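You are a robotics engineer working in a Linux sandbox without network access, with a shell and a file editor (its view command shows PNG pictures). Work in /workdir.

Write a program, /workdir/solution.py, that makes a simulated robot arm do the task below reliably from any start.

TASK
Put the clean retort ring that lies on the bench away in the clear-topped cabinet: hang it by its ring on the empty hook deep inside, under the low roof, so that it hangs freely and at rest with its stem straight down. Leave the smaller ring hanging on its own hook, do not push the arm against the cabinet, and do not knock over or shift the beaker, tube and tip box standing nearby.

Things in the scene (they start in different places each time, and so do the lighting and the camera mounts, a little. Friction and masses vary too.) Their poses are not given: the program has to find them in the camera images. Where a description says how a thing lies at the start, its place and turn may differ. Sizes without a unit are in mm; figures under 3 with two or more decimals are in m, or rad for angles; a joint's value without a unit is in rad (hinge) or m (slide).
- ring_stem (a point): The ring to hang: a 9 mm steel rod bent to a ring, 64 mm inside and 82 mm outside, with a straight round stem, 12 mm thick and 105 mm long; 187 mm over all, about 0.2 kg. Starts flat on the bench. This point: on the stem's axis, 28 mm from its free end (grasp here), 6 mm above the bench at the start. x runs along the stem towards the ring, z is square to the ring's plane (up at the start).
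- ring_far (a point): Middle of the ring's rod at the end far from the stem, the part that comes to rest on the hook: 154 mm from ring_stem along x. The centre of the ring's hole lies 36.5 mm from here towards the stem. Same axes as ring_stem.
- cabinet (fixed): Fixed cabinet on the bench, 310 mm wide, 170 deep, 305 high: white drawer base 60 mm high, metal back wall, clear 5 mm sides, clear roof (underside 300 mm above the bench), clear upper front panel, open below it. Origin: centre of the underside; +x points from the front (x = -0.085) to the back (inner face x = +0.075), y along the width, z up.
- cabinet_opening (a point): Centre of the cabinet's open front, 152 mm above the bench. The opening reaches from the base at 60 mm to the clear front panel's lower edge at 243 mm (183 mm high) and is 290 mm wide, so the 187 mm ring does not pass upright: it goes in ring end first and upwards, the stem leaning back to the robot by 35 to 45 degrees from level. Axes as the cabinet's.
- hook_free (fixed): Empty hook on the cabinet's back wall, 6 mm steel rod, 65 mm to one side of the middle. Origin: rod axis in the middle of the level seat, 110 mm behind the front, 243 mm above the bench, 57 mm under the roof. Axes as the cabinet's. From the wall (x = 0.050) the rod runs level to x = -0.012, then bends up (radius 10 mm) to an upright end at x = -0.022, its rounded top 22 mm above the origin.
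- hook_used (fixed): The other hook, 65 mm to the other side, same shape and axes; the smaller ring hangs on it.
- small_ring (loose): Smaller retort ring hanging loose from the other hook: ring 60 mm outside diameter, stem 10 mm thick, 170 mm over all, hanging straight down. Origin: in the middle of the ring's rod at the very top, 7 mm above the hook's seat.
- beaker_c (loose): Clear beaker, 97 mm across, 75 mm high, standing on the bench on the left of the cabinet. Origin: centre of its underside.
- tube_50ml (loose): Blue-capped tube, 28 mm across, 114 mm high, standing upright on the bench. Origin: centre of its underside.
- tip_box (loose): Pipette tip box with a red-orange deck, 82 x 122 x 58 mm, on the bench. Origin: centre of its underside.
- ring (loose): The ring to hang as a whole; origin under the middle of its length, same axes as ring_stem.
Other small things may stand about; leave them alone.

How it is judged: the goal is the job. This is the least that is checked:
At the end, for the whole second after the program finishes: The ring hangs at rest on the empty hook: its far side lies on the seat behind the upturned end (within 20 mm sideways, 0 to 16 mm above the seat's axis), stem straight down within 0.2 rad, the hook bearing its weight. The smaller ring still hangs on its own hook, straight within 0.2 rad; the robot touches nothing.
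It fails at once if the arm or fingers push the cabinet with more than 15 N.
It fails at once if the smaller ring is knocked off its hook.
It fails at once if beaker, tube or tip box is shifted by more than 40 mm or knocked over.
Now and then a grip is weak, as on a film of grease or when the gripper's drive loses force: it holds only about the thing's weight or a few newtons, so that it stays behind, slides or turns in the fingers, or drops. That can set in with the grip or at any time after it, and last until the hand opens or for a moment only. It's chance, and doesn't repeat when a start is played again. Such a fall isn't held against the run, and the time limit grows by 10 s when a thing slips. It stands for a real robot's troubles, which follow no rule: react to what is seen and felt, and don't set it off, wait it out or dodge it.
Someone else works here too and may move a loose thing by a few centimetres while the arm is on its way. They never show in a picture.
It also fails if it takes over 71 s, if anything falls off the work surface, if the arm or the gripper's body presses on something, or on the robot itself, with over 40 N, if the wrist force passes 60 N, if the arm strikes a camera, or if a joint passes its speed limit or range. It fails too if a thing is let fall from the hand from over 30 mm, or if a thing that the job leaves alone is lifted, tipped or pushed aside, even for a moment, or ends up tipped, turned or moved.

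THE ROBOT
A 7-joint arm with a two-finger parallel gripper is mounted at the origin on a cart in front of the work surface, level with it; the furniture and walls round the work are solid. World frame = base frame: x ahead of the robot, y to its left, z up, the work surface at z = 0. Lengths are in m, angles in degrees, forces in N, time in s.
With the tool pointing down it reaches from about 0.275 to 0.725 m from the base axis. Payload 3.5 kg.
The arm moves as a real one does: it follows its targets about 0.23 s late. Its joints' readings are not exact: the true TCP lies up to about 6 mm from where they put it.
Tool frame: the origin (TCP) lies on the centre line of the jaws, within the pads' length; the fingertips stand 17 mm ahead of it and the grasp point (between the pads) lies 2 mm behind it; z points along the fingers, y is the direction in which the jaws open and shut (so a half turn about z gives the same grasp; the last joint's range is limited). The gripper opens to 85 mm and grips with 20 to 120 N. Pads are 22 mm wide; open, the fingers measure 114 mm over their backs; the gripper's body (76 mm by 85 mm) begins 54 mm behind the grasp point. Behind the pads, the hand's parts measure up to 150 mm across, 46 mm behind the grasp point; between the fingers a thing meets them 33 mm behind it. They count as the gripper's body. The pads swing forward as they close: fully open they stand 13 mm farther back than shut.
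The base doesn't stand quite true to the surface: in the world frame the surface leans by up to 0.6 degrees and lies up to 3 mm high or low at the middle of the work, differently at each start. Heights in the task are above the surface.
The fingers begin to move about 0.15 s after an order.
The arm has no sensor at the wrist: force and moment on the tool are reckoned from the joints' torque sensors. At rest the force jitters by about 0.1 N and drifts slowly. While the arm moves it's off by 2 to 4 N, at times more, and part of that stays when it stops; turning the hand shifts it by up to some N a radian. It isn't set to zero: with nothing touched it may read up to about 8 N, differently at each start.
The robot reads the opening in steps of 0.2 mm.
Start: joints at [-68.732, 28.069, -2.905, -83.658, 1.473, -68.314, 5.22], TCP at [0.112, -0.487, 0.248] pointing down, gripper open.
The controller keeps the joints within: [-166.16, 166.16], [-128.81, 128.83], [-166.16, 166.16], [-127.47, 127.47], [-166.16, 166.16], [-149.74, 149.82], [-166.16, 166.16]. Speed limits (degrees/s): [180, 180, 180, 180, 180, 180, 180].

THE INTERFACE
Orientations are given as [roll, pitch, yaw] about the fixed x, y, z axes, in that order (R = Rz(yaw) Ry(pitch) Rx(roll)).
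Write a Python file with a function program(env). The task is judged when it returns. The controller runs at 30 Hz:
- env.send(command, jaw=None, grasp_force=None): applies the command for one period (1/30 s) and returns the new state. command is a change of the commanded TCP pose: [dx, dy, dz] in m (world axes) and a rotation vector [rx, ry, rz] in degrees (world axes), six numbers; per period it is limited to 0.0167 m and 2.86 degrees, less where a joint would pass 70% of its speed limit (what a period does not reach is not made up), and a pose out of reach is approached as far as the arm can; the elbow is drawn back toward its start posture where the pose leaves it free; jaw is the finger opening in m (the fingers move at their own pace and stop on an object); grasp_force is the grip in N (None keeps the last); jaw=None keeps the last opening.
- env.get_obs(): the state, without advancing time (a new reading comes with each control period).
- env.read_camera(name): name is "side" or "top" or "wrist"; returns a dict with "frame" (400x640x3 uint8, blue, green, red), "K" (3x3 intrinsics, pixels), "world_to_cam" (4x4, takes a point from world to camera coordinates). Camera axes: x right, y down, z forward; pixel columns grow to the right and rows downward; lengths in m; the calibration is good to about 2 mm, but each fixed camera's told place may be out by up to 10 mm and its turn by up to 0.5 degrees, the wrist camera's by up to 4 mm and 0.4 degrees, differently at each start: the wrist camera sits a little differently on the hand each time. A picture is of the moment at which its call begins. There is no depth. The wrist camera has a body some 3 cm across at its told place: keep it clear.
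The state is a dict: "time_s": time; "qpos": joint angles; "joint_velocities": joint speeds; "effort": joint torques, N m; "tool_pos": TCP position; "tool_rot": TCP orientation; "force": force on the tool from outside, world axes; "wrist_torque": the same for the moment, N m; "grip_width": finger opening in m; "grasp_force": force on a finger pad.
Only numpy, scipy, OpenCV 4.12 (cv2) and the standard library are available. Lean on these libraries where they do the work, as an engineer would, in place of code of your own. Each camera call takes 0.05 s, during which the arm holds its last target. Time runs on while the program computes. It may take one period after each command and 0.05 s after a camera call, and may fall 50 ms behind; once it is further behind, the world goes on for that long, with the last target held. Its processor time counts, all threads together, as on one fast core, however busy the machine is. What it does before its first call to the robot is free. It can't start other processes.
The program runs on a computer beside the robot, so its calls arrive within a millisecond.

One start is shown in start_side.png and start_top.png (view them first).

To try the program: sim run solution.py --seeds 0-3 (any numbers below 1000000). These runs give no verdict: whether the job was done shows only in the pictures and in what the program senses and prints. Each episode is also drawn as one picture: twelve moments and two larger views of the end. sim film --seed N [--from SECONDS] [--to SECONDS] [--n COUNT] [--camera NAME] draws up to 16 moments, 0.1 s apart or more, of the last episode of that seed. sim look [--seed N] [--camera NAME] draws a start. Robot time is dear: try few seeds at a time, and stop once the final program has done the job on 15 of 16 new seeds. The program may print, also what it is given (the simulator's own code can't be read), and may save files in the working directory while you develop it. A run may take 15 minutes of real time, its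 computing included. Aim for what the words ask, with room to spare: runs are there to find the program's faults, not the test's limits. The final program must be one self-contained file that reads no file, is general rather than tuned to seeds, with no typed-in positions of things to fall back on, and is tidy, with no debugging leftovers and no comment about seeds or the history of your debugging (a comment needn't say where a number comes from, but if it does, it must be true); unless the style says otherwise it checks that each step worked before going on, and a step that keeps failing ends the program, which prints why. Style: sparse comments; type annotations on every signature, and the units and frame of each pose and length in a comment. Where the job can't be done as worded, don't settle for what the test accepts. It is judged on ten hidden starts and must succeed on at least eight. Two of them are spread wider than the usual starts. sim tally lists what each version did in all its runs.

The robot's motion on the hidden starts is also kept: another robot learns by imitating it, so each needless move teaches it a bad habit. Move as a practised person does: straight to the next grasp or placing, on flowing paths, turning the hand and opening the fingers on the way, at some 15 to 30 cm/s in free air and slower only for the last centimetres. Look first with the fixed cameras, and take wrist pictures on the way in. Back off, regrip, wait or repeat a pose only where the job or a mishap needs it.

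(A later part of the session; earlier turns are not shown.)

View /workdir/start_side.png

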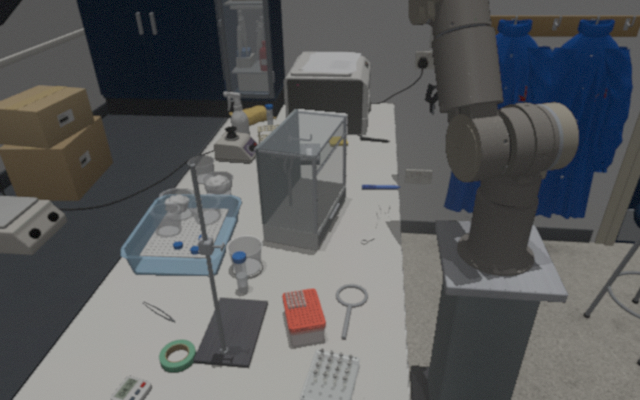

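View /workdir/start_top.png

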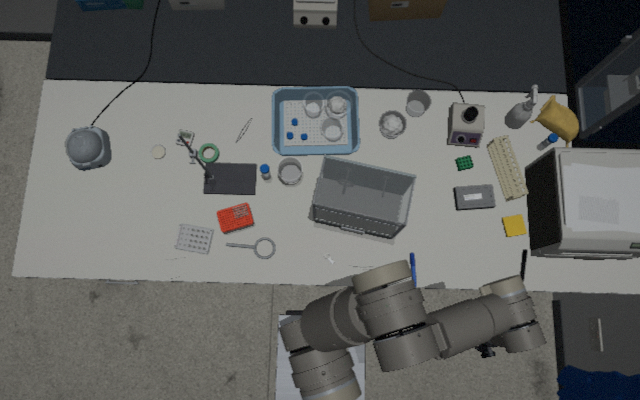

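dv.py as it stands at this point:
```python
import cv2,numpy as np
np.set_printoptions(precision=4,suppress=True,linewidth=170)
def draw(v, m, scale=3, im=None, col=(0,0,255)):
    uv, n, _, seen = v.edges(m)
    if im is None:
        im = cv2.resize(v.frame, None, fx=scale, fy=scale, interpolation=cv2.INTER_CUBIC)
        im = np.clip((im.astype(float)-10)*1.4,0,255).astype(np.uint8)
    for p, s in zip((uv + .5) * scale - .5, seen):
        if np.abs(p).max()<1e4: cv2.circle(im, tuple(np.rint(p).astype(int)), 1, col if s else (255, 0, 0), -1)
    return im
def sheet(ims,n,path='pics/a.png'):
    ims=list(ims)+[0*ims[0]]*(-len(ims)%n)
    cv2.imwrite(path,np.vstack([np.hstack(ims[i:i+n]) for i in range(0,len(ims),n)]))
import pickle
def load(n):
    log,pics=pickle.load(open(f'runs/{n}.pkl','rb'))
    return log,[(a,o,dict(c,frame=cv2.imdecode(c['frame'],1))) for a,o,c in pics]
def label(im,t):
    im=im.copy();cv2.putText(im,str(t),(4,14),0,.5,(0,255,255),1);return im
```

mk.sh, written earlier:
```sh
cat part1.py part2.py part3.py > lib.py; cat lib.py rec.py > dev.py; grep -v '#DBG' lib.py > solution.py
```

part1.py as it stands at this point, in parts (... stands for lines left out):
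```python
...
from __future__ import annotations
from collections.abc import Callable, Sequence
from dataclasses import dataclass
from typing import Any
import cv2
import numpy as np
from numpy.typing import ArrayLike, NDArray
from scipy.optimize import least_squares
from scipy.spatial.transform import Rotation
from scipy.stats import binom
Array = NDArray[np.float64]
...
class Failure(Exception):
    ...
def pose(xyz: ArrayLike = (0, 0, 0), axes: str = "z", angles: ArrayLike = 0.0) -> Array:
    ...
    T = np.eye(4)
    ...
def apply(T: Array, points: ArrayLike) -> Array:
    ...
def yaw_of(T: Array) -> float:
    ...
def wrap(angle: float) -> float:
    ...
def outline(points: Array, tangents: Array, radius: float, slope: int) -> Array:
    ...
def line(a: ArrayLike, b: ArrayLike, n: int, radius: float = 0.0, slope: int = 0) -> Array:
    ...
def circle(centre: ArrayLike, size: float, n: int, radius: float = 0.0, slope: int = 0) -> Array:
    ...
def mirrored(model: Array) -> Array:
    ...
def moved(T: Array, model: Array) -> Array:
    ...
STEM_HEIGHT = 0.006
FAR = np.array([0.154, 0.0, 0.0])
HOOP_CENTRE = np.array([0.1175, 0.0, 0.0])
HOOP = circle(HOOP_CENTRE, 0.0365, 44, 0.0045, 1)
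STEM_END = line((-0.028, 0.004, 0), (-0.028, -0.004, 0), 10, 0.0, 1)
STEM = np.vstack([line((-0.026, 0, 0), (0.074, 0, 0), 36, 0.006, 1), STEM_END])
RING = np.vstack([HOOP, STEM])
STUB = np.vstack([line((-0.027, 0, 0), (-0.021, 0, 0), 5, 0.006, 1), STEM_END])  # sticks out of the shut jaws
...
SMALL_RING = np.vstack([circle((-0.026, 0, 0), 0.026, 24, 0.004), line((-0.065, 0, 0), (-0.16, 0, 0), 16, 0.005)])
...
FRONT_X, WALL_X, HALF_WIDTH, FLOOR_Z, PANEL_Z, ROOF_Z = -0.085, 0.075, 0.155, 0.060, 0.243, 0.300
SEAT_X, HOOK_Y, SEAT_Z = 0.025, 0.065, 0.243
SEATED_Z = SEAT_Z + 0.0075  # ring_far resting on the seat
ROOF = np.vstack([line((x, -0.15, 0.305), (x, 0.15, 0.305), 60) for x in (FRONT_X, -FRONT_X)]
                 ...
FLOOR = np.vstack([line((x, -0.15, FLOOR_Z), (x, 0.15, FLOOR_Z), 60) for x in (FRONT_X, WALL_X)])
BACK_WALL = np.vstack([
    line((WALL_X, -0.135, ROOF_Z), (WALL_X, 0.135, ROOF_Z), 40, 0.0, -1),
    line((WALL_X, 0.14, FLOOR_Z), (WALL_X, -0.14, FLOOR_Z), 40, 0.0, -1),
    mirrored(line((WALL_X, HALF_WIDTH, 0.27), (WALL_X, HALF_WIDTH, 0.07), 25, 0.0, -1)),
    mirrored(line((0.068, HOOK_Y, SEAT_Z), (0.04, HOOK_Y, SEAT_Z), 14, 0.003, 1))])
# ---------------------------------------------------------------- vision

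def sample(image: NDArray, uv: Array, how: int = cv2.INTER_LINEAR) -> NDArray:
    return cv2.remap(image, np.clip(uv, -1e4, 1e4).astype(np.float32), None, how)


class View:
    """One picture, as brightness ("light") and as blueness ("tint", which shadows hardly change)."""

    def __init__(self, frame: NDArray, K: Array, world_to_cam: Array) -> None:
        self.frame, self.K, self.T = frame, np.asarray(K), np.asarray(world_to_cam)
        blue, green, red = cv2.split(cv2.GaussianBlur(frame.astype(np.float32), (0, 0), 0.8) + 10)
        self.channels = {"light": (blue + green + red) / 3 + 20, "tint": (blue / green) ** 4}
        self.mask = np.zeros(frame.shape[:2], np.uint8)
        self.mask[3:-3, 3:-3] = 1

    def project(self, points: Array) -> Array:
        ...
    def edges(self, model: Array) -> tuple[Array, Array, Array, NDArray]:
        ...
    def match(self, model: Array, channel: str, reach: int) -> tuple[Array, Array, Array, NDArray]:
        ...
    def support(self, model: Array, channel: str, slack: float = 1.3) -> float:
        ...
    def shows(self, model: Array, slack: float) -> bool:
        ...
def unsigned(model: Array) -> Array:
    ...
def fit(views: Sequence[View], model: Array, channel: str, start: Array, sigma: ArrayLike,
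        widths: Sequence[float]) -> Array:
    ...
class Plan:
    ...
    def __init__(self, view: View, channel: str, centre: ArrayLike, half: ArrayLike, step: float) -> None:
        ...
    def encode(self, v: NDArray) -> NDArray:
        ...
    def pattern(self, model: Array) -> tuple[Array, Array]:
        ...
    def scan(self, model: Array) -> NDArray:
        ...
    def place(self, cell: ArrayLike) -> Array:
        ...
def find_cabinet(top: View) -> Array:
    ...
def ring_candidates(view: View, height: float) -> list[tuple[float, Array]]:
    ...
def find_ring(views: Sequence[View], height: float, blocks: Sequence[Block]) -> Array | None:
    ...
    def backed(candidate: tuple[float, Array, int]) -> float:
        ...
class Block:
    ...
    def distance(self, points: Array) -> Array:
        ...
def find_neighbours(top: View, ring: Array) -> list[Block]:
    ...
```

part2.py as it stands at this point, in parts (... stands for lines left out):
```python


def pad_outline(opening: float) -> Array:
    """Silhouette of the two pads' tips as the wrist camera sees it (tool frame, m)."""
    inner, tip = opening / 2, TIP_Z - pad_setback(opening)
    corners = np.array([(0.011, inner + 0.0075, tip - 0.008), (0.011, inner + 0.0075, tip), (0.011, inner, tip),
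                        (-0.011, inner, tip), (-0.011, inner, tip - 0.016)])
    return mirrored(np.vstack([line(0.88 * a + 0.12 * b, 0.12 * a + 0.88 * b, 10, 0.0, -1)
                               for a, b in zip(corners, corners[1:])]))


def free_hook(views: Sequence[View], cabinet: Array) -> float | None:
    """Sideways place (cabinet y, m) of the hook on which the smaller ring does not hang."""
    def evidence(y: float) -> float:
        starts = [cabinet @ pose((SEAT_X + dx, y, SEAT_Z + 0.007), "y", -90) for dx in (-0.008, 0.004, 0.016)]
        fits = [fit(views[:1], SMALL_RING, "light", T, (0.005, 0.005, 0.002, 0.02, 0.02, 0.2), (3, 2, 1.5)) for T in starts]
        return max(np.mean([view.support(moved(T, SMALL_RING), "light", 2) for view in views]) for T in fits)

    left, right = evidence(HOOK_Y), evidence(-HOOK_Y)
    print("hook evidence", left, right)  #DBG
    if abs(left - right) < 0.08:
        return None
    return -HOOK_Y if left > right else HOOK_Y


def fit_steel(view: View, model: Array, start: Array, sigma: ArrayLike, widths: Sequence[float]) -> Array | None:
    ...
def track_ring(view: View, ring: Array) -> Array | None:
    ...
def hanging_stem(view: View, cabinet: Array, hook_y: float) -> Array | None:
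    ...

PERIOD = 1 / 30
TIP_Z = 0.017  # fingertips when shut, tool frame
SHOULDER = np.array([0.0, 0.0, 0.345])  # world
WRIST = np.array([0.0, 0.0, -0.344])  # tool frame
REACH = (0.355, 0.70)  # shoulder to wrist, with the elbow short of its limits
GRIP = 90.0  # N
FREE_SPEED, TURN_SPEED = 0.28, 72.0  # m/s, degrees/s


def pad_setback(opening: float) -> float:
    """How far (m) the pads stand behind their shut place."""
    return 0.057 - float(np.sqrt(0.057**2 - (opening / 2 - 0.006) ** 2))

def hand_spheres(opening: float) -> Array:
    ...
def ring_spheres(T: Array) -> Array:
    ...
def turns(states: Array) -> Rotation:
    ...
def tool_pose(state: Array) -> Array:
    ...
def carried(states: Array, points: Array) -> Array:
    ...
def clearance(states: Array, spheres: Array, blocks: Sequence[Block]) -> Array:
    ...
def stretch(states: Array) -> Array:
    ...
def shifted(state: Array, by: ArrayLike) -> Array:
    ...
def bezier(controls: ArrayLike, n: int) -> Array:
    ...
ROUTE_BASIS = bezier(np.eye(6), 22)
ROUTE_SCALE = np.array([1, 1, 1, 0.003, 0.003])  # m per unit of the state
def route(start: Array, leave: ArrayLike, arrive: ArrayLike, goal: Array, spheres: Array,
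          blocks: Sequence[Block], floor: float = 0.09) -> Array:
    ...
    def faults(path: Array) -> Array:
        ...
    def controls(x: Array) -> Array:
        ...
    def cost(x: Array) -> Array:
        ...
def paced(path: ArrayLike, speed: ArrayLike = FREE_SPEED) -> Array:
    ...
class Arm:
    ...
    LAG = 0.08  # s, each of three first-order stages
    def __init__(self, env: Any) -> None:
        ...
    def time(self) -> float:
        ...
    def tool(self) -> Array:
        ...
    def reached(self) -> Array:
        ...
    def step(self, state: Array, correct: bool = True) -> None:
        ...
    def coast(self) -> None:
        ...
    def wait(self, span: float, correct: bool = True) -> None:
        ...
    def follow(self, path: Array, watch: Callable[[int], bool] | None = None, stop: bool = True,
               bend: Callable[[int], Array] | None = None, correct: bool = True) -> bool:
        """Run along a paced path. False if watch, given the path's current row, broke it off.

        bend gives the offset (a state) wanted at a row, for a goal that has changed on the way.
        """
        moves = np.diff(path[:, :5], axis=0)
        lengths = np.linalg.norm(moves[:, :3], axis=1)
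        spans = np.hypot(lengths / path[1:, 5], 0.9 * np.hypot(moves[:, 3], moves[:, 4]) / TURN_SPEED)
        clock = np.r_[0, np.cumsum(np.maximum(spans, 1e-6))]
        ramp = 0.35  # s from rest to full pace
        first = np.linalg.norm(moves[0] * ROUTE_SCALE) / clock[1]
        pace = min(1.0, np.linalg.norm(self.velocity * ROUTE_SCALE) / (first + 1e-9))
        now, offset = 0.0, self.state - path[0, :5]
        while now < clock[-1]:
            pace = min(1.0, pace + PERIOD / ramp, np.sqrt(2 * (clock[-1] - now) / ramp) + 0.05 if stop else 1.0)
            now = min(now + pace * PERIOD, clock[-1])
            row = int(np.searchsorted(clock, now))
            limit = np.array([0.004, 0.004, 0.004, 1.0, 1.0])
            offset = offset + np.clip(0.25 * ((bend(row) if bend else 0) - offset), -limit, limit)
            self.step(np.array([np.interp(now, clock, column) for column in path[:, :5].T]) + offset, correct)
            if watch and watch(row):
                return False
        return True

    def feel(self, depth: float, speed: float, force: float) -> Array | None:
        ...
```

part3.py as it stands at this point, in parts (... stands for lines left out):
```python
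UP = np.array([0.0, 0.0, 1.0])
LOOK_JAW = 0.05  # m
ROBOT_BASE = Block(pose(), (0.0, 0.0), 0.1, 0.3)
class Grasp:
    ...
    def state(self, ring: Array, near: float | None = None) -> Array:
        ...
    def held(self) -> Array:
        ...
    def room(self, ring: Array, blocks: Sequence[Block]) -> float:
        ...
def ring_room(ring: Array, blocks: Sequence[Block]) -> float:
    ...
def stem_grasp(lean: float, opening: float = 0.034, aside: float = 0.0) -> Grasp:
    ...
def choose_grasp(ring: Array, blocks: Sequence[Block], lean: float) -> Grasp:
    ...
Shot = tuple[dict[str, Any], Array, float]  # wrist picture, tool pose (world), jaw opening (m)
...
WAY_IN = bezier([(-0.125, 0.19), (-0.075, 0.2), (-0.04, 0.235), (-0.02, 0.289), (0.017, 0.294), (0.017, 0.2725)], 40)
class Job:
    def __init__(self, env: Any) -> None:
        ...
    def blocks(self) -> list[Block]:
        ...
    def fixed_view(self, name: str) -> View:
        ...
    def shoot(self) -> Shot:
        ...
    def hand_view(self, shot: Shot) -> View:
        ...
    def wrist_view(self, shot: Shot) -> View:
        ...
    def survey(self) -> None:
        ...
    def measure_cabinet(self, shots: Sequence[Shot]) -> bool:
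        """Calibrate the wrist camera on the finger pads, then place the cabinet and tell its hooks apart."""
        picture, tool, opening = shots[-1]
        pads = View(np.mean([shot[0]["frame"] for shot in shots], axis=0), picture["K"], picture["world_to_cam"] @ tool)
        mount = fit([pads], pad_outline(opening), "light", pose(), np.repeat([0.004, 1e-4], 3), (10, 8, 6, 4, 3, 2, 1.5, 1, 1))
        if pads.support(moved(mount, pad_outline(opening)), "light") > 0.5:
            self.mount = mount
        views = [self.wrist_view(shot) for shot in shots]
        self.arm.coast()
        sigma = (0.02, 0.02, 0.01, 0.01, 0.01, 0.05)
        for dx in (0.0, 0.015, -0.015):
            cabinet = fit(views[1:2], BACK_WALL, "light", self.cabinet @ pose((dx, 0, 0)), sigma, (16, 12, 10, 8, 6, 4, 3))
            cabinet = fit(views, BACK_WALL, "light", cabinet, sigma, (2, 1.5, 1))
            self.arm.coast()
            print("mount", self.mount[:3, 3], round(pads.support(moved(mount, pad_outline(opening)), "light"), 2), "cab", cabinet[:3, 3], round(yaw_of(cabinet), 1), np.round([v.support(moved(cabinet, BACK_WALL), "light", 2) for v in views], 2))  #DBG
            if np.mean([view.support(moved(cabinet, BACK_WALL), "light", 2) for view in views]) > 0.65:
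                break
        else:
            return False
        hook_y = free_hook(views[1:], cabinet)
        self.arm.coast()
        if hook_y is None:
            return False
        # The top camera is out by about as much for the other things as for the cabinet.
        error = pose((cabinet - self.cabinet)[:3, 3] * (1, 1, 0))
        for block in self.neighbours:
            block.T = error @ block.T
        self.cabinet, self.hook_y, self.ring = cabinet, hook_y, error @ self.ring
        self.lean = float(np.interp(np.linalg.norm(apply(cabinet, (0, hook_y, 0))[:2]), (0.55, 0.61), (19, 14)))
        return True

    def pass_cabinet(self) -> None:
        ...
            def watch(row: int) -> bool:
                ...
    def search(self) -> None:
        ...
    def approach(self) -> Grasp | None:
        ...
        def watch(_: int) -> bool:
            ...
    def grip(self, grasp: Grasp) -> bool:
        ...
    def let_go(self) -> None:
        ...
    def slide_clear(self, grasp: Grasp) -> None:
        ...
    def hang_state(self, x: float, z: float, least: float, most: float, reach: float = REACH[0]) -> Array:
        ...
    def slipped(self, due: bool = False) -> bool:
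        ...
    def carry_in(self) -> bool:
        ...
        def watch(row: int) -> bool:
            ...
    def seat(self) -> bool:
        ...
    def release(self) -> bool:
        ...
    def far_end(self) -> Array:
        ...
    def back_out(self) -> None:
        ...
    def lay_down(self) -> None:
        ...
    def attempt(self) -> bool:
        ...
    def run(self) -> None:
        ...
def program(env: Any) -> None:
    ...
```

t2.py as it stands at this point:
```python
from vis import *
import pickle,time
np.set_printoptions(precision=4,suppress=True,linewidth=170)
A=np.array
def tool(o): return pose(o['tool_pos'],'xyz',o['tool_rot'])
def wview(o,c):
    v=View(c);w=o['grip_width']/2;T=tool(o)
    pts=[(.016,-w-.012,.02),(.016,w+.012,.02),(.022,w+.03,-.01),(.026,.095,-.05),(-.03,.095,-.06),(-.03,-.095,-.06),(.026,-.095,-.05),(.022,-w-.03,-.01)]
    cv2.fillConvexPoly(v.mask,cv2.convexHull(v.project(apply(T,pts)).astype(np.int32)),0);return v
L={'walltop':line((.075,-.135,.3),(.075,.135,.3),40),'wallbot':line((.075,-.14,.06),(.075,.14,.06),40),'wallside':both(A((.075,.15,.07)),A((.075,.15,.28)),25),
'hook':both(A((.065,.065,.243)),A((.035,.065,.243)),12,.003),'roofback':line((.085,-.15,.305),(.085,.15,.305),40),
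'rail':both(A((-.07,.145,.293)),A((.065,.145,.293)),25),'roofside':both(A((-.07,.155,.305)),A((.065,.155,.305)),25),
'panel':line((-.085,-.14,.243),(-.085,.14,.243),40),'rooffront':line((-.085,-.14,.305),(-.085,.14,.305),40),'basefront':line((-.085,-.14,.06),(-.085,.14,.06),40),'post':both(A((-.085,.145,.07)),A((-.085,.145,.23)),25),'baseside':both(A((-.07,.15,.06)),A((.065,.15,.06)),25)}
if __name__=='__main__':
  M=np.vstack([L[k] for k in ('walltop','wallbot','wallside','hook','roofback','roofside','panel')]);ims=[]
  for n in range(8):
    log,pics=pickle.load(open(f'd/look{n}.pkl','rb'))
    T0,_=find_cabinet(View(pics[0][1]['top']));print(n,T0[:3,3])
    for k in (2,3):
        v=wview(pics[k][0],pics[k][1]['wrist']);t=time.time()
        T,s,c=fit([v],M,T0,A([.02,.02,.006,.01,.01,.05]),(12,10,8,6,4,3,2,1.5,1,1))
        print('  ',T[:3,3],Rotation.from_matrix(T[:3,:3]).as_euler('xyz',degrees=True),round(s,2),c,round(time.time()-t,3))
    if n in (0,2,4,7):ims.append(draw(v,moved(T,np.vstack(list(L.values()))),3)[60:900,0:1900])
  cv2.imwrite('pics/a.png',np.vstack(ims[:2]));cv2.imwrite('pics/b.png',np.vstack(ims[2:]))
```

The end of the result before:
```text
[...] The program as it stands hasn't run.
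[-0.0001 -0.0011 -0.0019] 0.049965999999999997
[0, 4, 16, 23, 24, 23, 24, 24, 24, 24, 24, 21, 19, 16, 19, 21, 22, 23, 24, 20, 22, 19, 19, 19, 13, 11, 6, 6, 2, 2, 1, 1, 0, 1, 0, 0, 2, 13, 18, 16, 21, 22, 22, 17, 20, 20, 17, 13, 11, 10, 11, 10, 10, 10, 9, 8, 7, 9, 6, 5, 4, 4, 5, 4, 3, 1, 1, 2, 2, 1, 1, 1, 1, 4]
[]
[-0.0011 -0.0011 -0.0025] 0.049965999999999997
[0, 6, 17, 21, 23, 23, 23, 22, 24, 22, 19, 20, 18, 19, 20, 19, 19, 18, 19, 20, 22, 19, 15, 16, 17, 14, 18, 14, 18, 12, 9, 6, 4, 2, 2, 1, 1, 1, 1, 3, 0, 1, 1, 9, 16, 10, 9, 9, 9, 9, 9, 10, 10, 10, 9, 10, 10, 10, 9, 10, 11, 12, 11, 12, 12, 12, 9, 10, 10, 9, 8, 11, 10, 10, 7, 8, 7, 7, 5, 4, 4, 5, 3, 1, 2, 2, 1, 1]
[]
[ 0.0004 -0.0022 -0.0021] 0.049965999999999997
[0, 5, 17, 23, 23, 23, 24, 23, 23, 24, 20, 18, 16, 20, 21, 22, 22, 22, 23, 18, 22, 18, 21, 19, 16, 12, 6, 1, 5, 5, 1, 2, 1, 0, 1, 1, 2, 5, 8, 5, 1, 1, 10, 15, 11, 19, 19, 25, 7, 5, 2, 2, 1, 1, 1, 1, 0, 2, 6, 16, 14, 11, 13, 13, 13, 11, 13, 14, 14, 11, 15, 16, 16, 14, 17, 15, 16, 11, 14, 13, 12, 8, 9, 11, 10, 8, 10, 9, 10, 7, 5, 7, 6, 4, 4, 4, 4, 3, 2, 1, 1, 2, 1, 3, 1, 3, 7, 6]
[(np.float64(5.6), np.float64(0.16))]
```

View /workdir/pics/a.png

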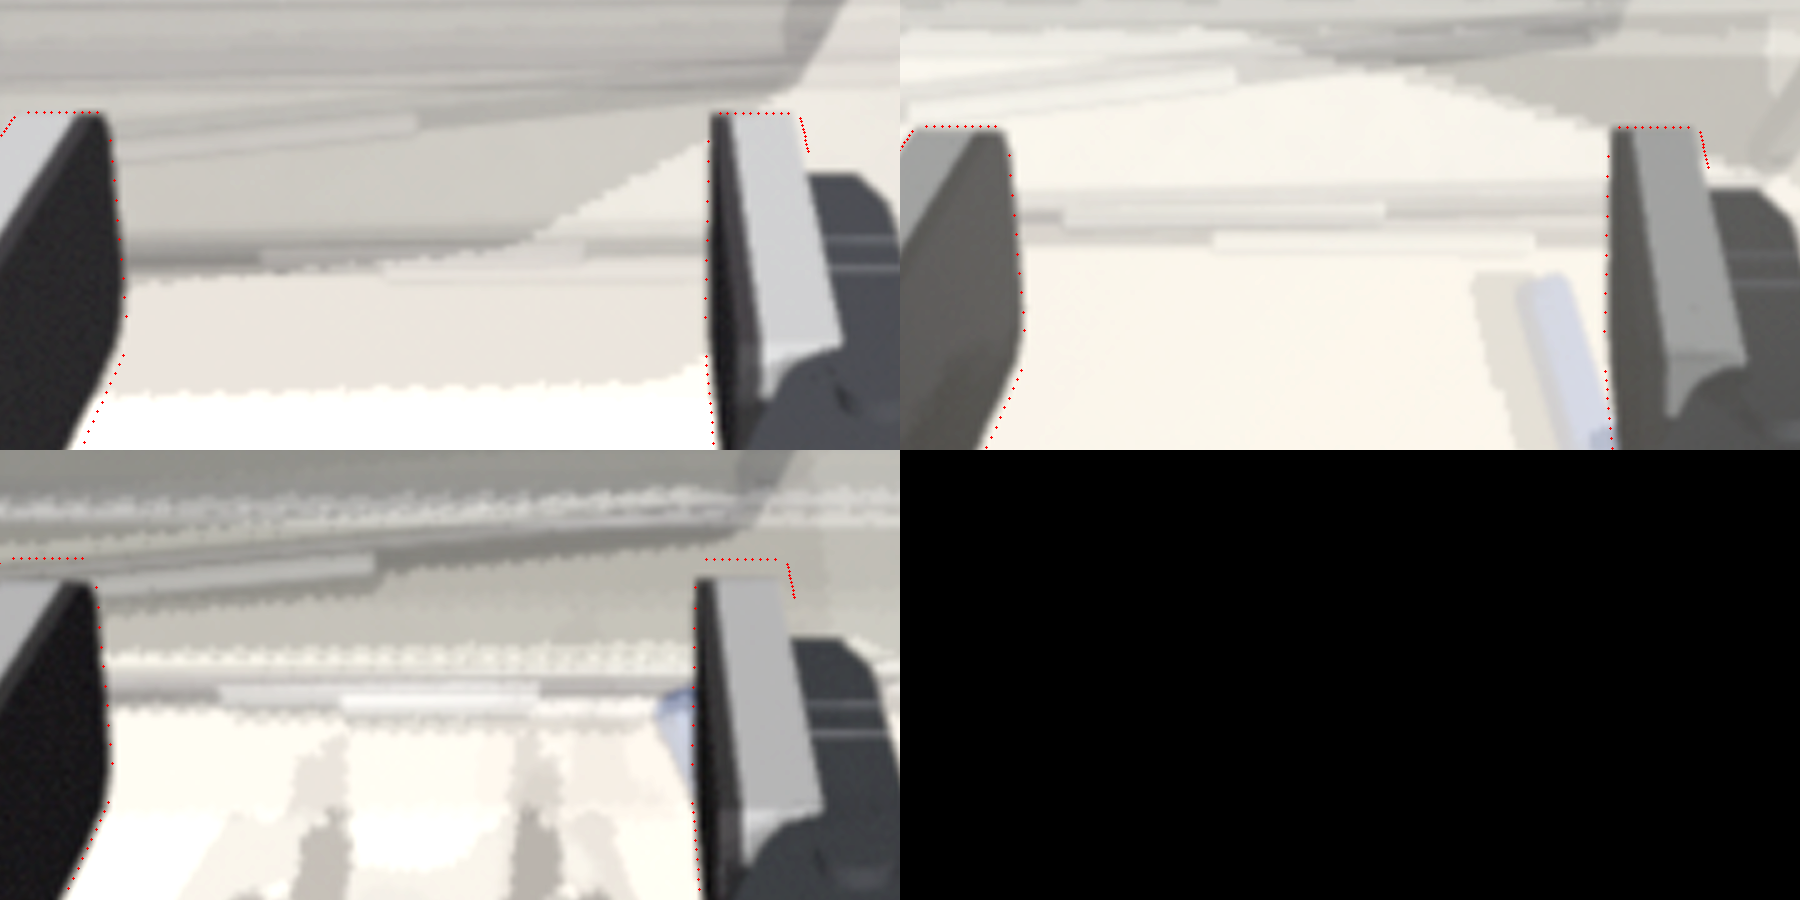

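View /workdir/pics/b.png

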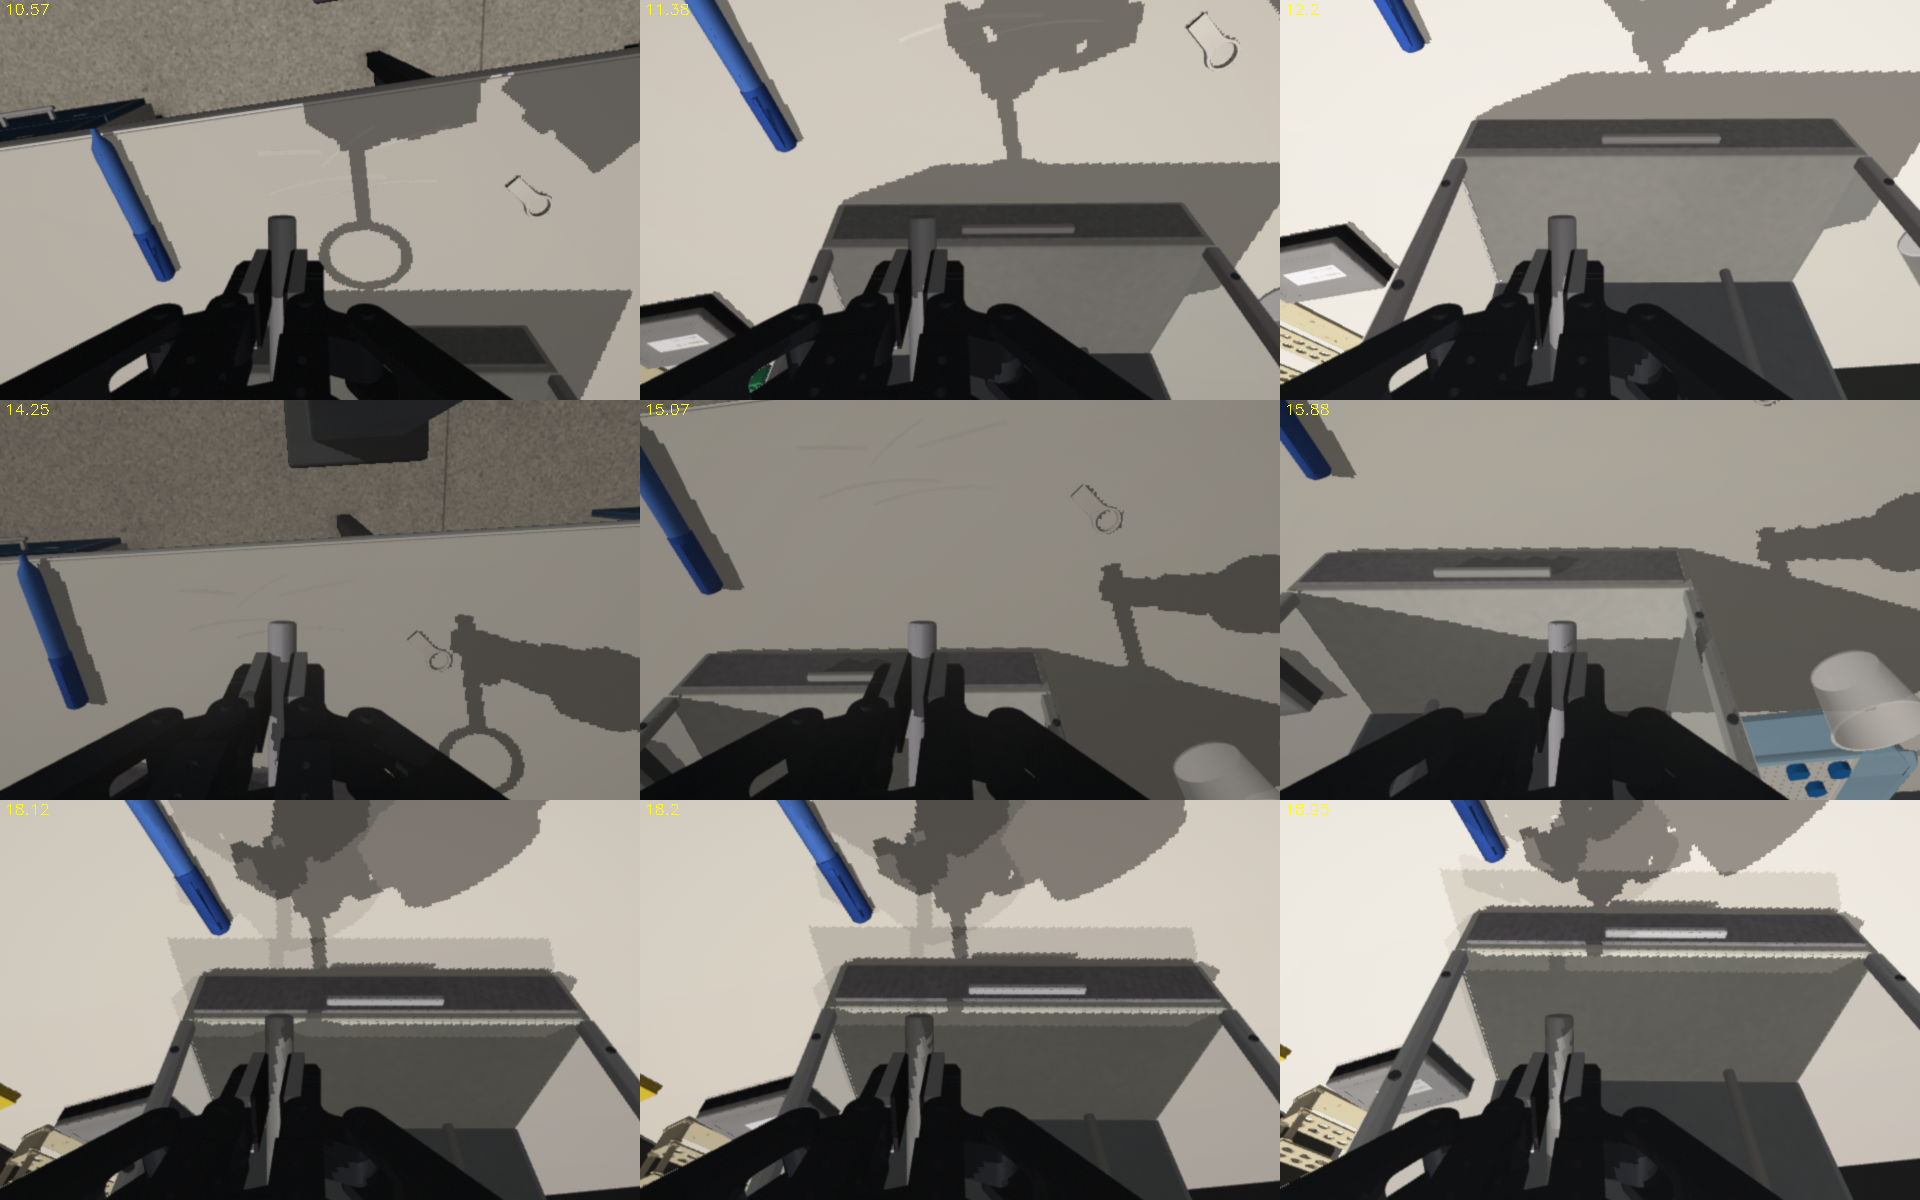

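```bash
cd /workdir; python3 - <<'E'
s=open('part1.py').read()
s=s.replace("self.channels = {\"light\": (blue + green + red) / 3 + 20, \"tint\": (blue / green) ** 4}","light = (blue + green + red) / 3 + 20\n        self.channels = {\"light\": light, \"tint\": (blue / green) ** 4, \"black\": light + 400}")
s=s.replace('''"""One picture, as brightness ("light") and as blueness ("tint", which shadows hardly change)."""''','''"""One picture as brightness ("light"), as blueness ("tint", which shadows hardly change) and as
    brightness on a pedestal ("black", in which only very strong edges count).
    """''')
open('part1.py','w').write(s)
s=open('part2.py').read()
a=s.index("def pad_outline");b=s.index("def free_hook")
s=s[:a]+'''def pad_outline(opening: float) -> Array:
    """Outline of the two pads' black rubber as the wrist camera sees it (tool frame, m)."""
    face, back, tip = opening / 2, opening / 2 + 0.0018, TIP_Z - pad_setback(opening)
    return mirrored(np.vstack([line(a, b, n, 0.0, -1) for a, b, n in (
        ((0.011, back, tip - 0.028), (0.011, back, tip - 0.002), 16),
        ((0.011, face + 0.0055, tip), (0.011, face + 0.0005, tip), 12),
        ((0.008, face, tip), (-0.006, face, tip), 12),
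        ((-0.011, face, tip - 0.005), (-0.011, face, tip - 0.028), 12))]))


'''+s[b:]
s=s.replace("spans = np.hypot(lengths / path[1:, 5], 0.9 * np.hypot(moves[:, 3], moves[:, 4]) / TURN_SPEED)","spans = np.linalg.norm([lengths / path[1:, 5], np.hypot(moves[:, 3], moves[:, 4]) / TURN_SPEED], 4, axis=0)").replace("0.28, 72.0","0.28, 80.0")
open('part2.py','w').write(s)
s=open('part3.py').read()
s=s.replace('pad_outline(opening), "light"','pad_outline(opening), "black"').replace('pad_outline(opening)), "light"','pad_outline(opening)), "black"')
open('part3.py','w').write(s)
E
sh mk.sh; cat > t12.py <<'E'
from lib import *
from dv import *
import sys
ims=[];i2=[]
def cal(W):
    picture,tool,opening,_=W[-1]
    pads=View(np.mean([w[0]['frame'] for w in W],0),picture['K'],picture['world_to_cam']@tool)
    m=fit([pads],pad_outline(opening),'black',pose(),np.repeat([.004,1e-4],3),(10,8,6,4,3,2,1.5,1,1));return m,pads,pads.support(moved(m,pad_outline(opening)),'black')
for n in map(int,sys.argv[1:]):
    log,pics=load(n)
    W=[(c,pose(o['tool_pos'],'xyz',o['tool_rot']),o['grip_width'],o['time_s']) for a,o,c in pics if a=='wrist']
    m,pads,s=cal(W[:3]);O=[w for w in W[3:] if .03<w[2]<.036];m2,_,s2=cal(O[-1:]);m3,_,s3=cal(W[3:4]);print(n,m[:3,3]*1e3,round(s,2),m2[:3,3]*1e3,round(s2,2),m3[:3,3]*1e3,round(s3,2))
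    pads.frame=(255*(pads.frame/255)**.6).astype(np.uint8)
    ims.append(draw(pads,moved(m,pad_outline(W[0][2])),5)[1180:1700,950:1900])
    j=Job.__new__(Job);j.mount=m
    top=[c for a,o,c in pics if a=='top'][0];c=find_cabinet(View(top['frame'],top['K'],top['world_to_cam']))
    V=[j.wrist_view(w[:3]) for w in W[:3]];sg=(.02,.02,.01,.01,.01,.05)
    c=fit(V,BACK_WALL,'light',fit(V[1:2],BACK_WALL,'light',c,sg,(16,12,10,8,6,4,3)),sg,(2,1.5,1))
    H=[w for w in W if w[2]<.012];v=j.wrist_view(H[-1][:3])
    M=np.vstack([line((x,-.155,z),(x,.155,z),50) for x,z in ((-.085,0),(-.085,.06),(.075,.06))]+[mirrored(line(a,b,20)) for a,b in (((-.085,.155,.06),(.075,.155,.06)),((-.085,.155,0),(-.085,.155,.06)),((-.085,.145,.06),(-.085,.145,.2)),((.075,.155,.06),(.075,.155,.15)))])
    i2.append(draw(v,moved(c,M),3)[250:1000])
sheet(ims,2);sheet(i2[-3:],1,'pics/b.png')
E
python3 t12.py 0 1 2 3
```

View /workdir/pics/a.png

View /workdir/pics/b.png

```text
0 [-2.6709  0.0429 -3.4126] 0.76 [-1.5637  0.0963  6.8914] 0.42 [-2.7066  0.0352 -3.5442] 0.82
1 [ 0.794  -1.1874 -2.9872] 0.68 [ 0.496  -1.2254 -2.7771] 0.82 [ 0.842  -1.1973 -3.6352] 0.76
2 [-0.2878 -1.0708 -3.9975] 0.72 [-0.6461 -1.1323 -3.4514] 0.67 [-0.3236 -1.0527 -4.0903] 0.69
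3 [-0.5239 -2.3823 -1.7359] 0.67 [-1.2595 -2.5911 -2.0568] 0.69 [-0.7228 -2.3777 -3.0262] 0.72
```

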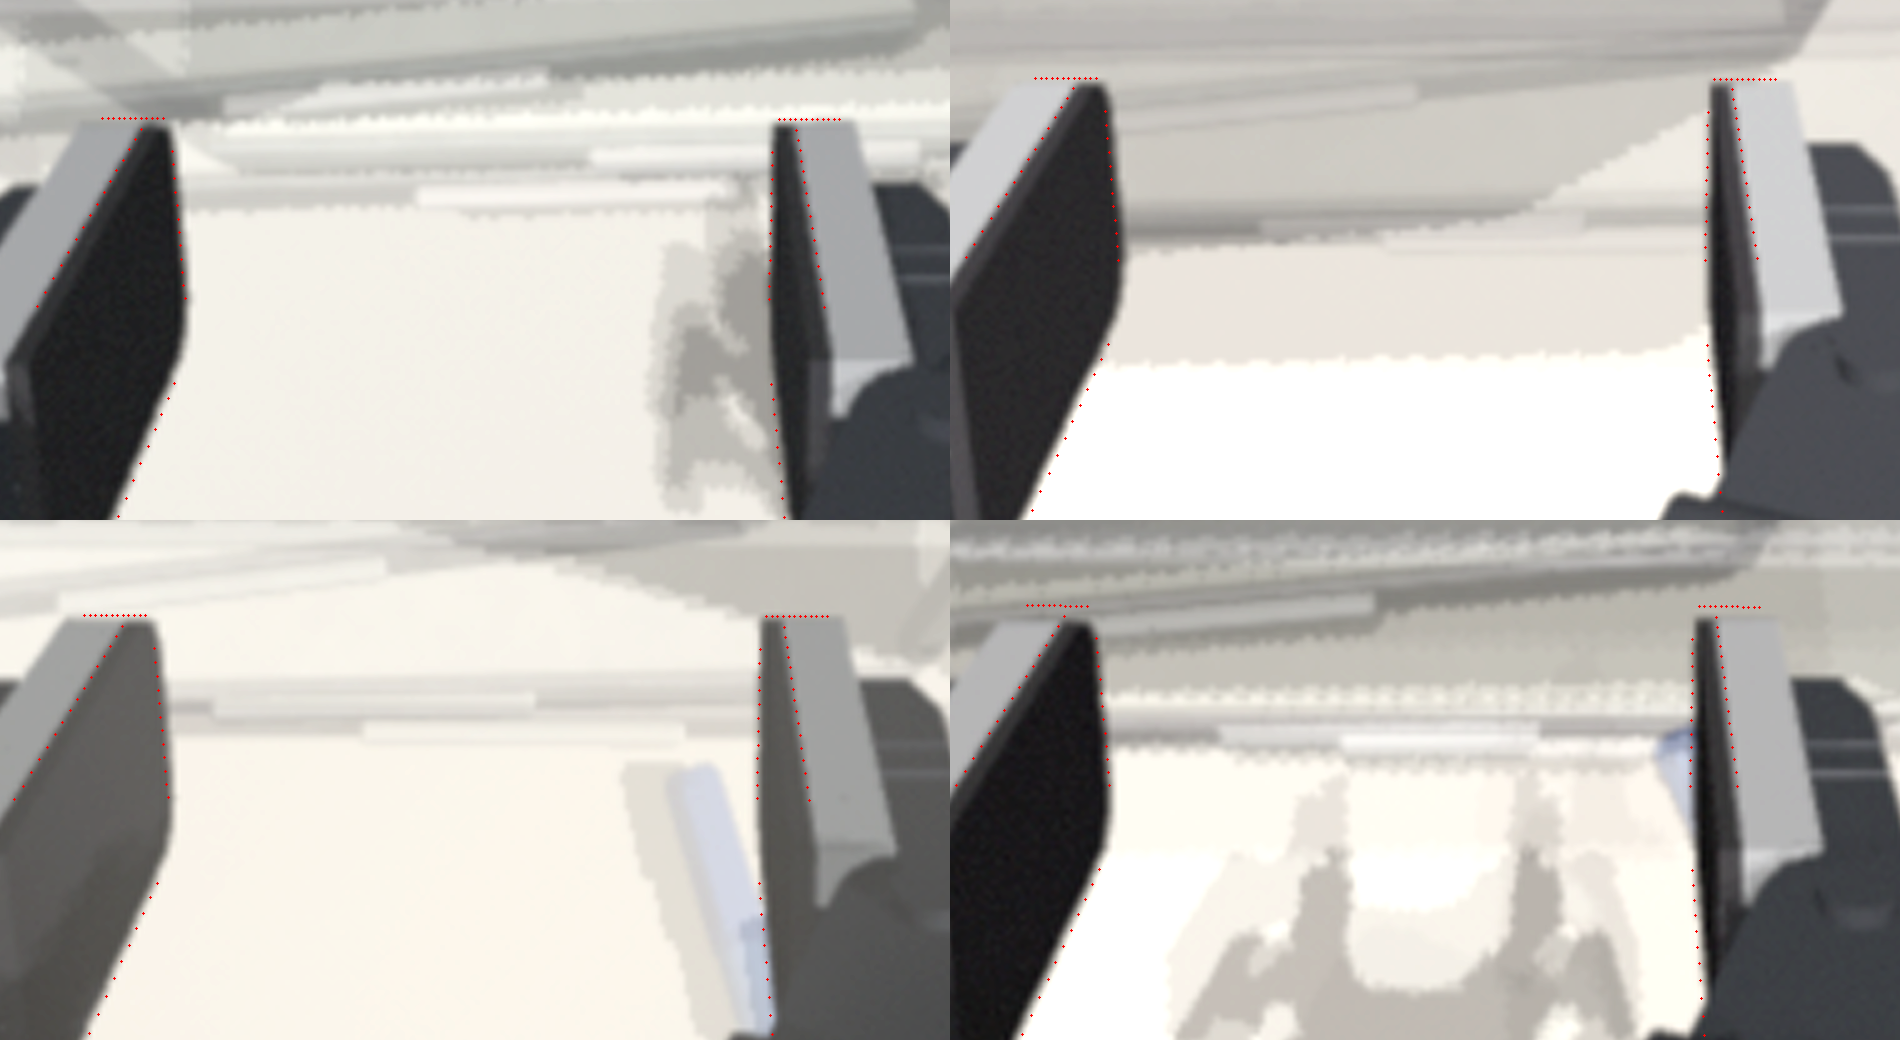

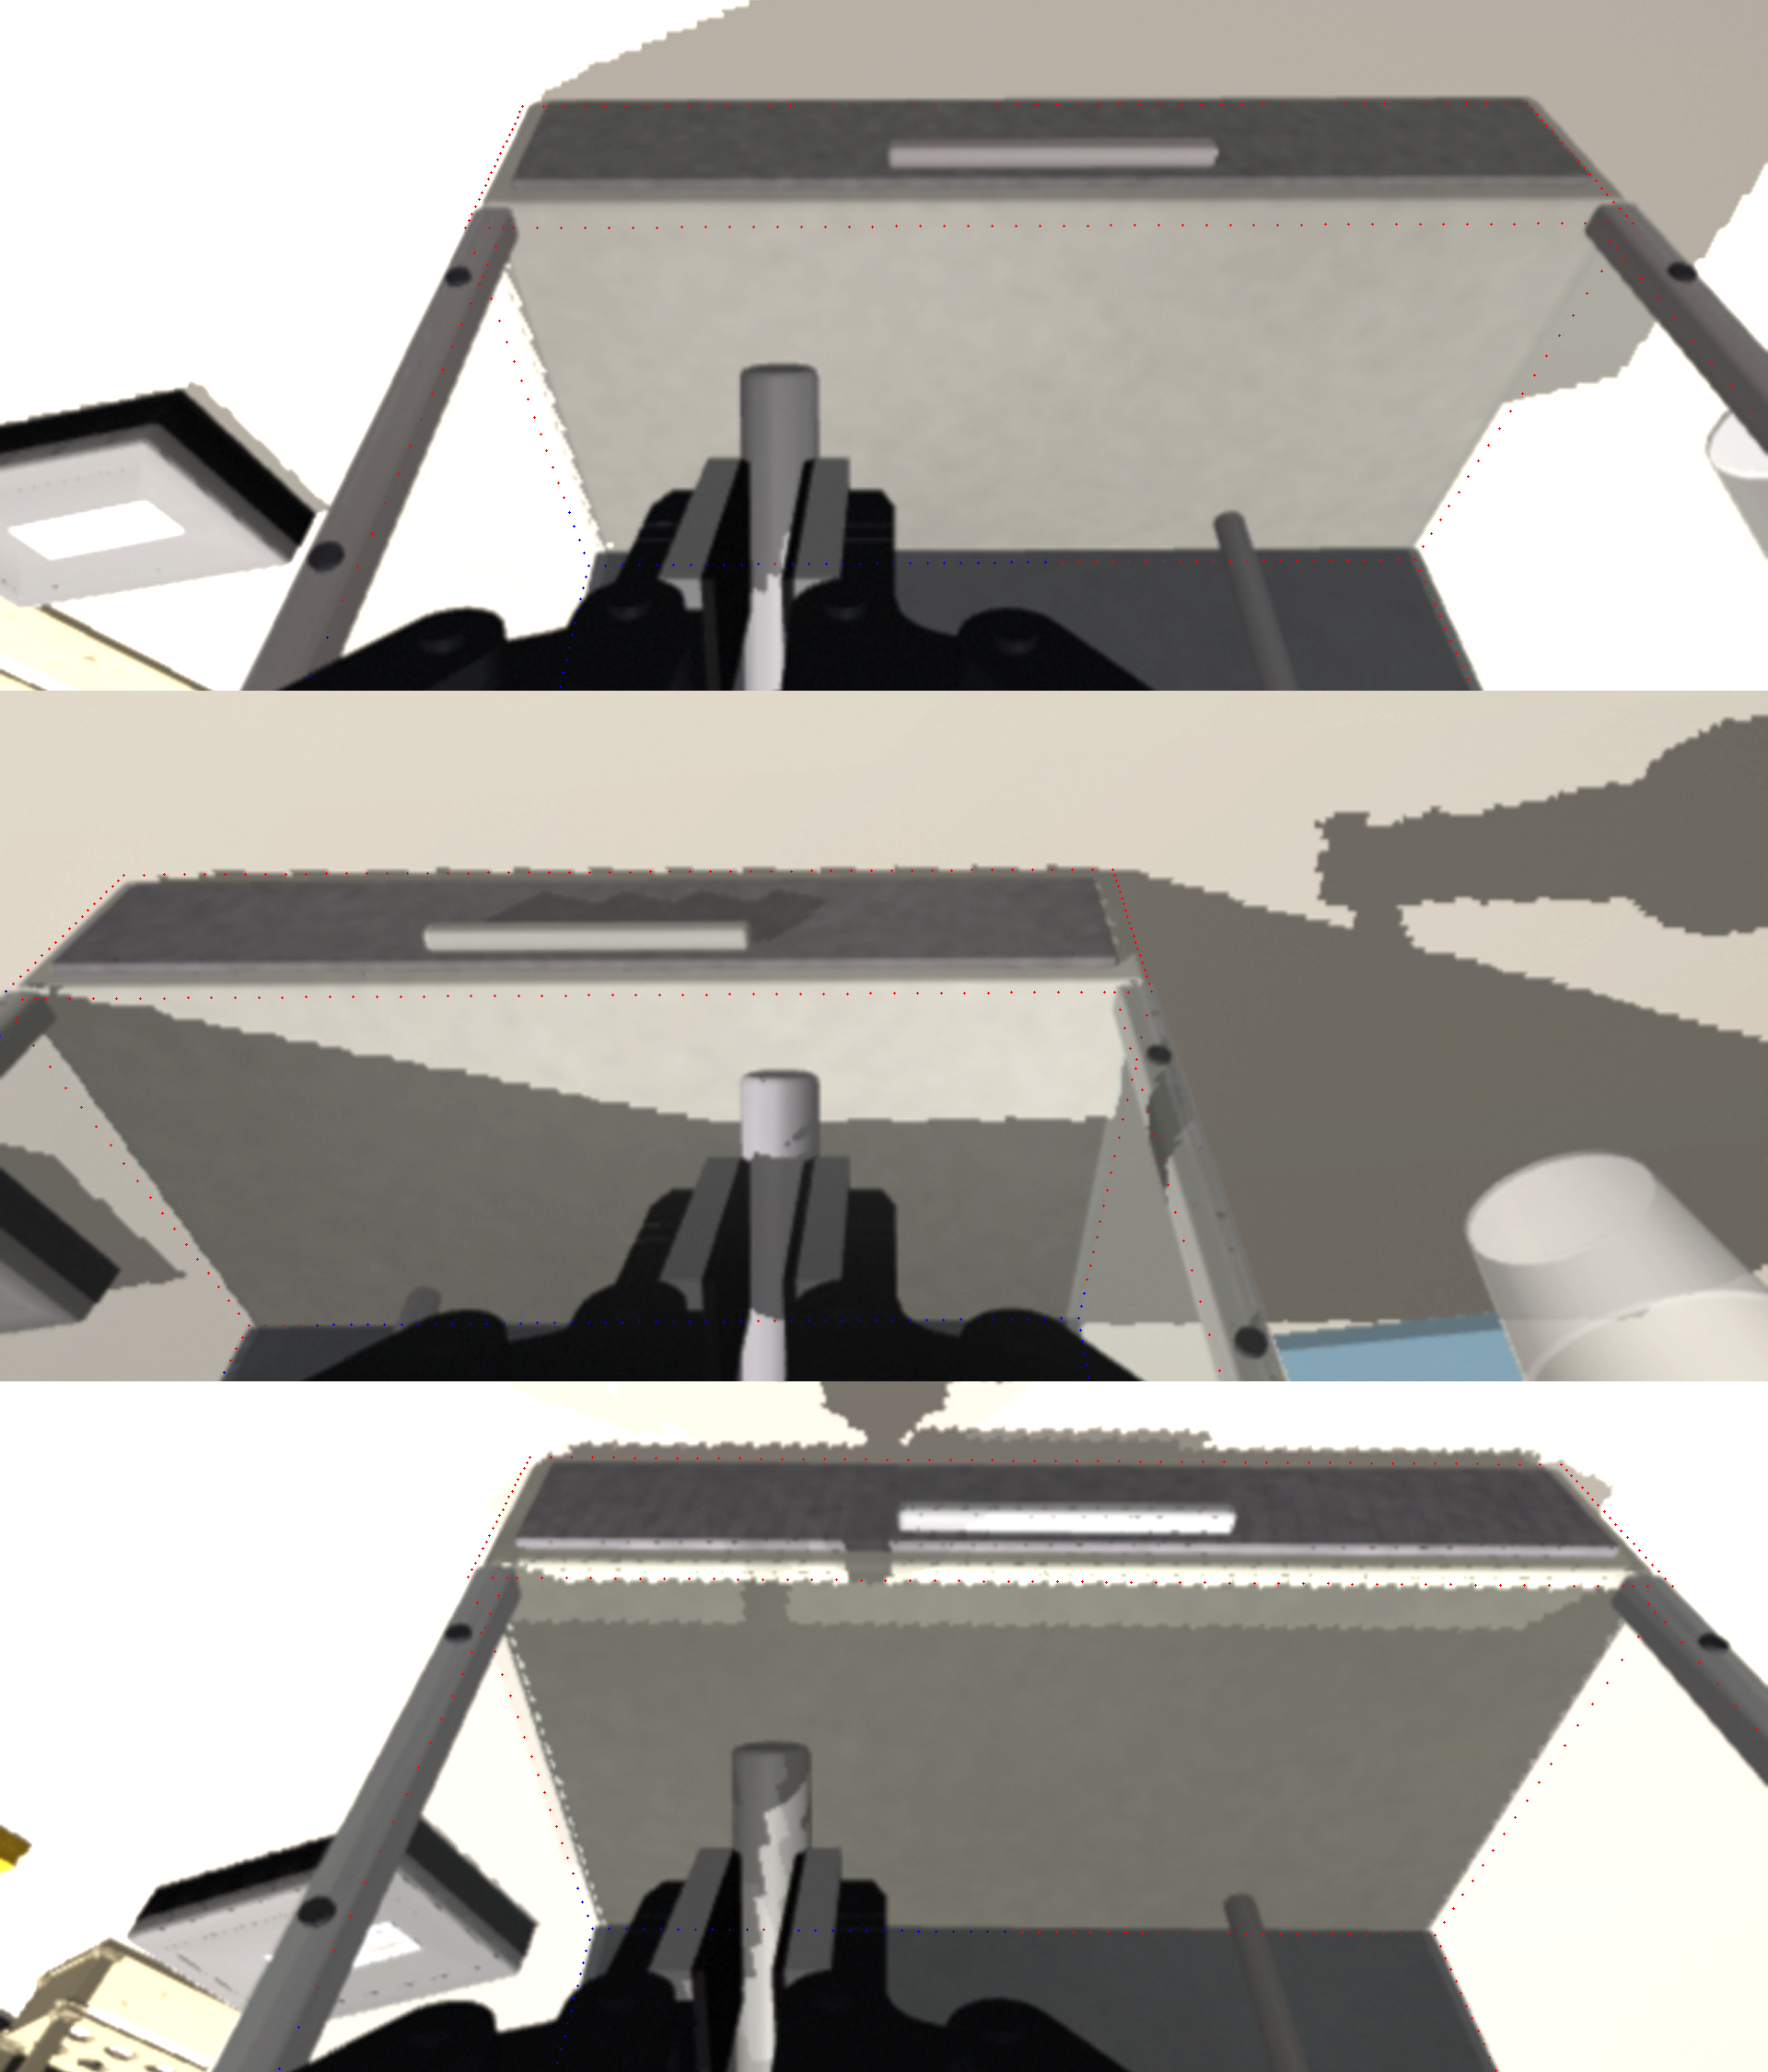

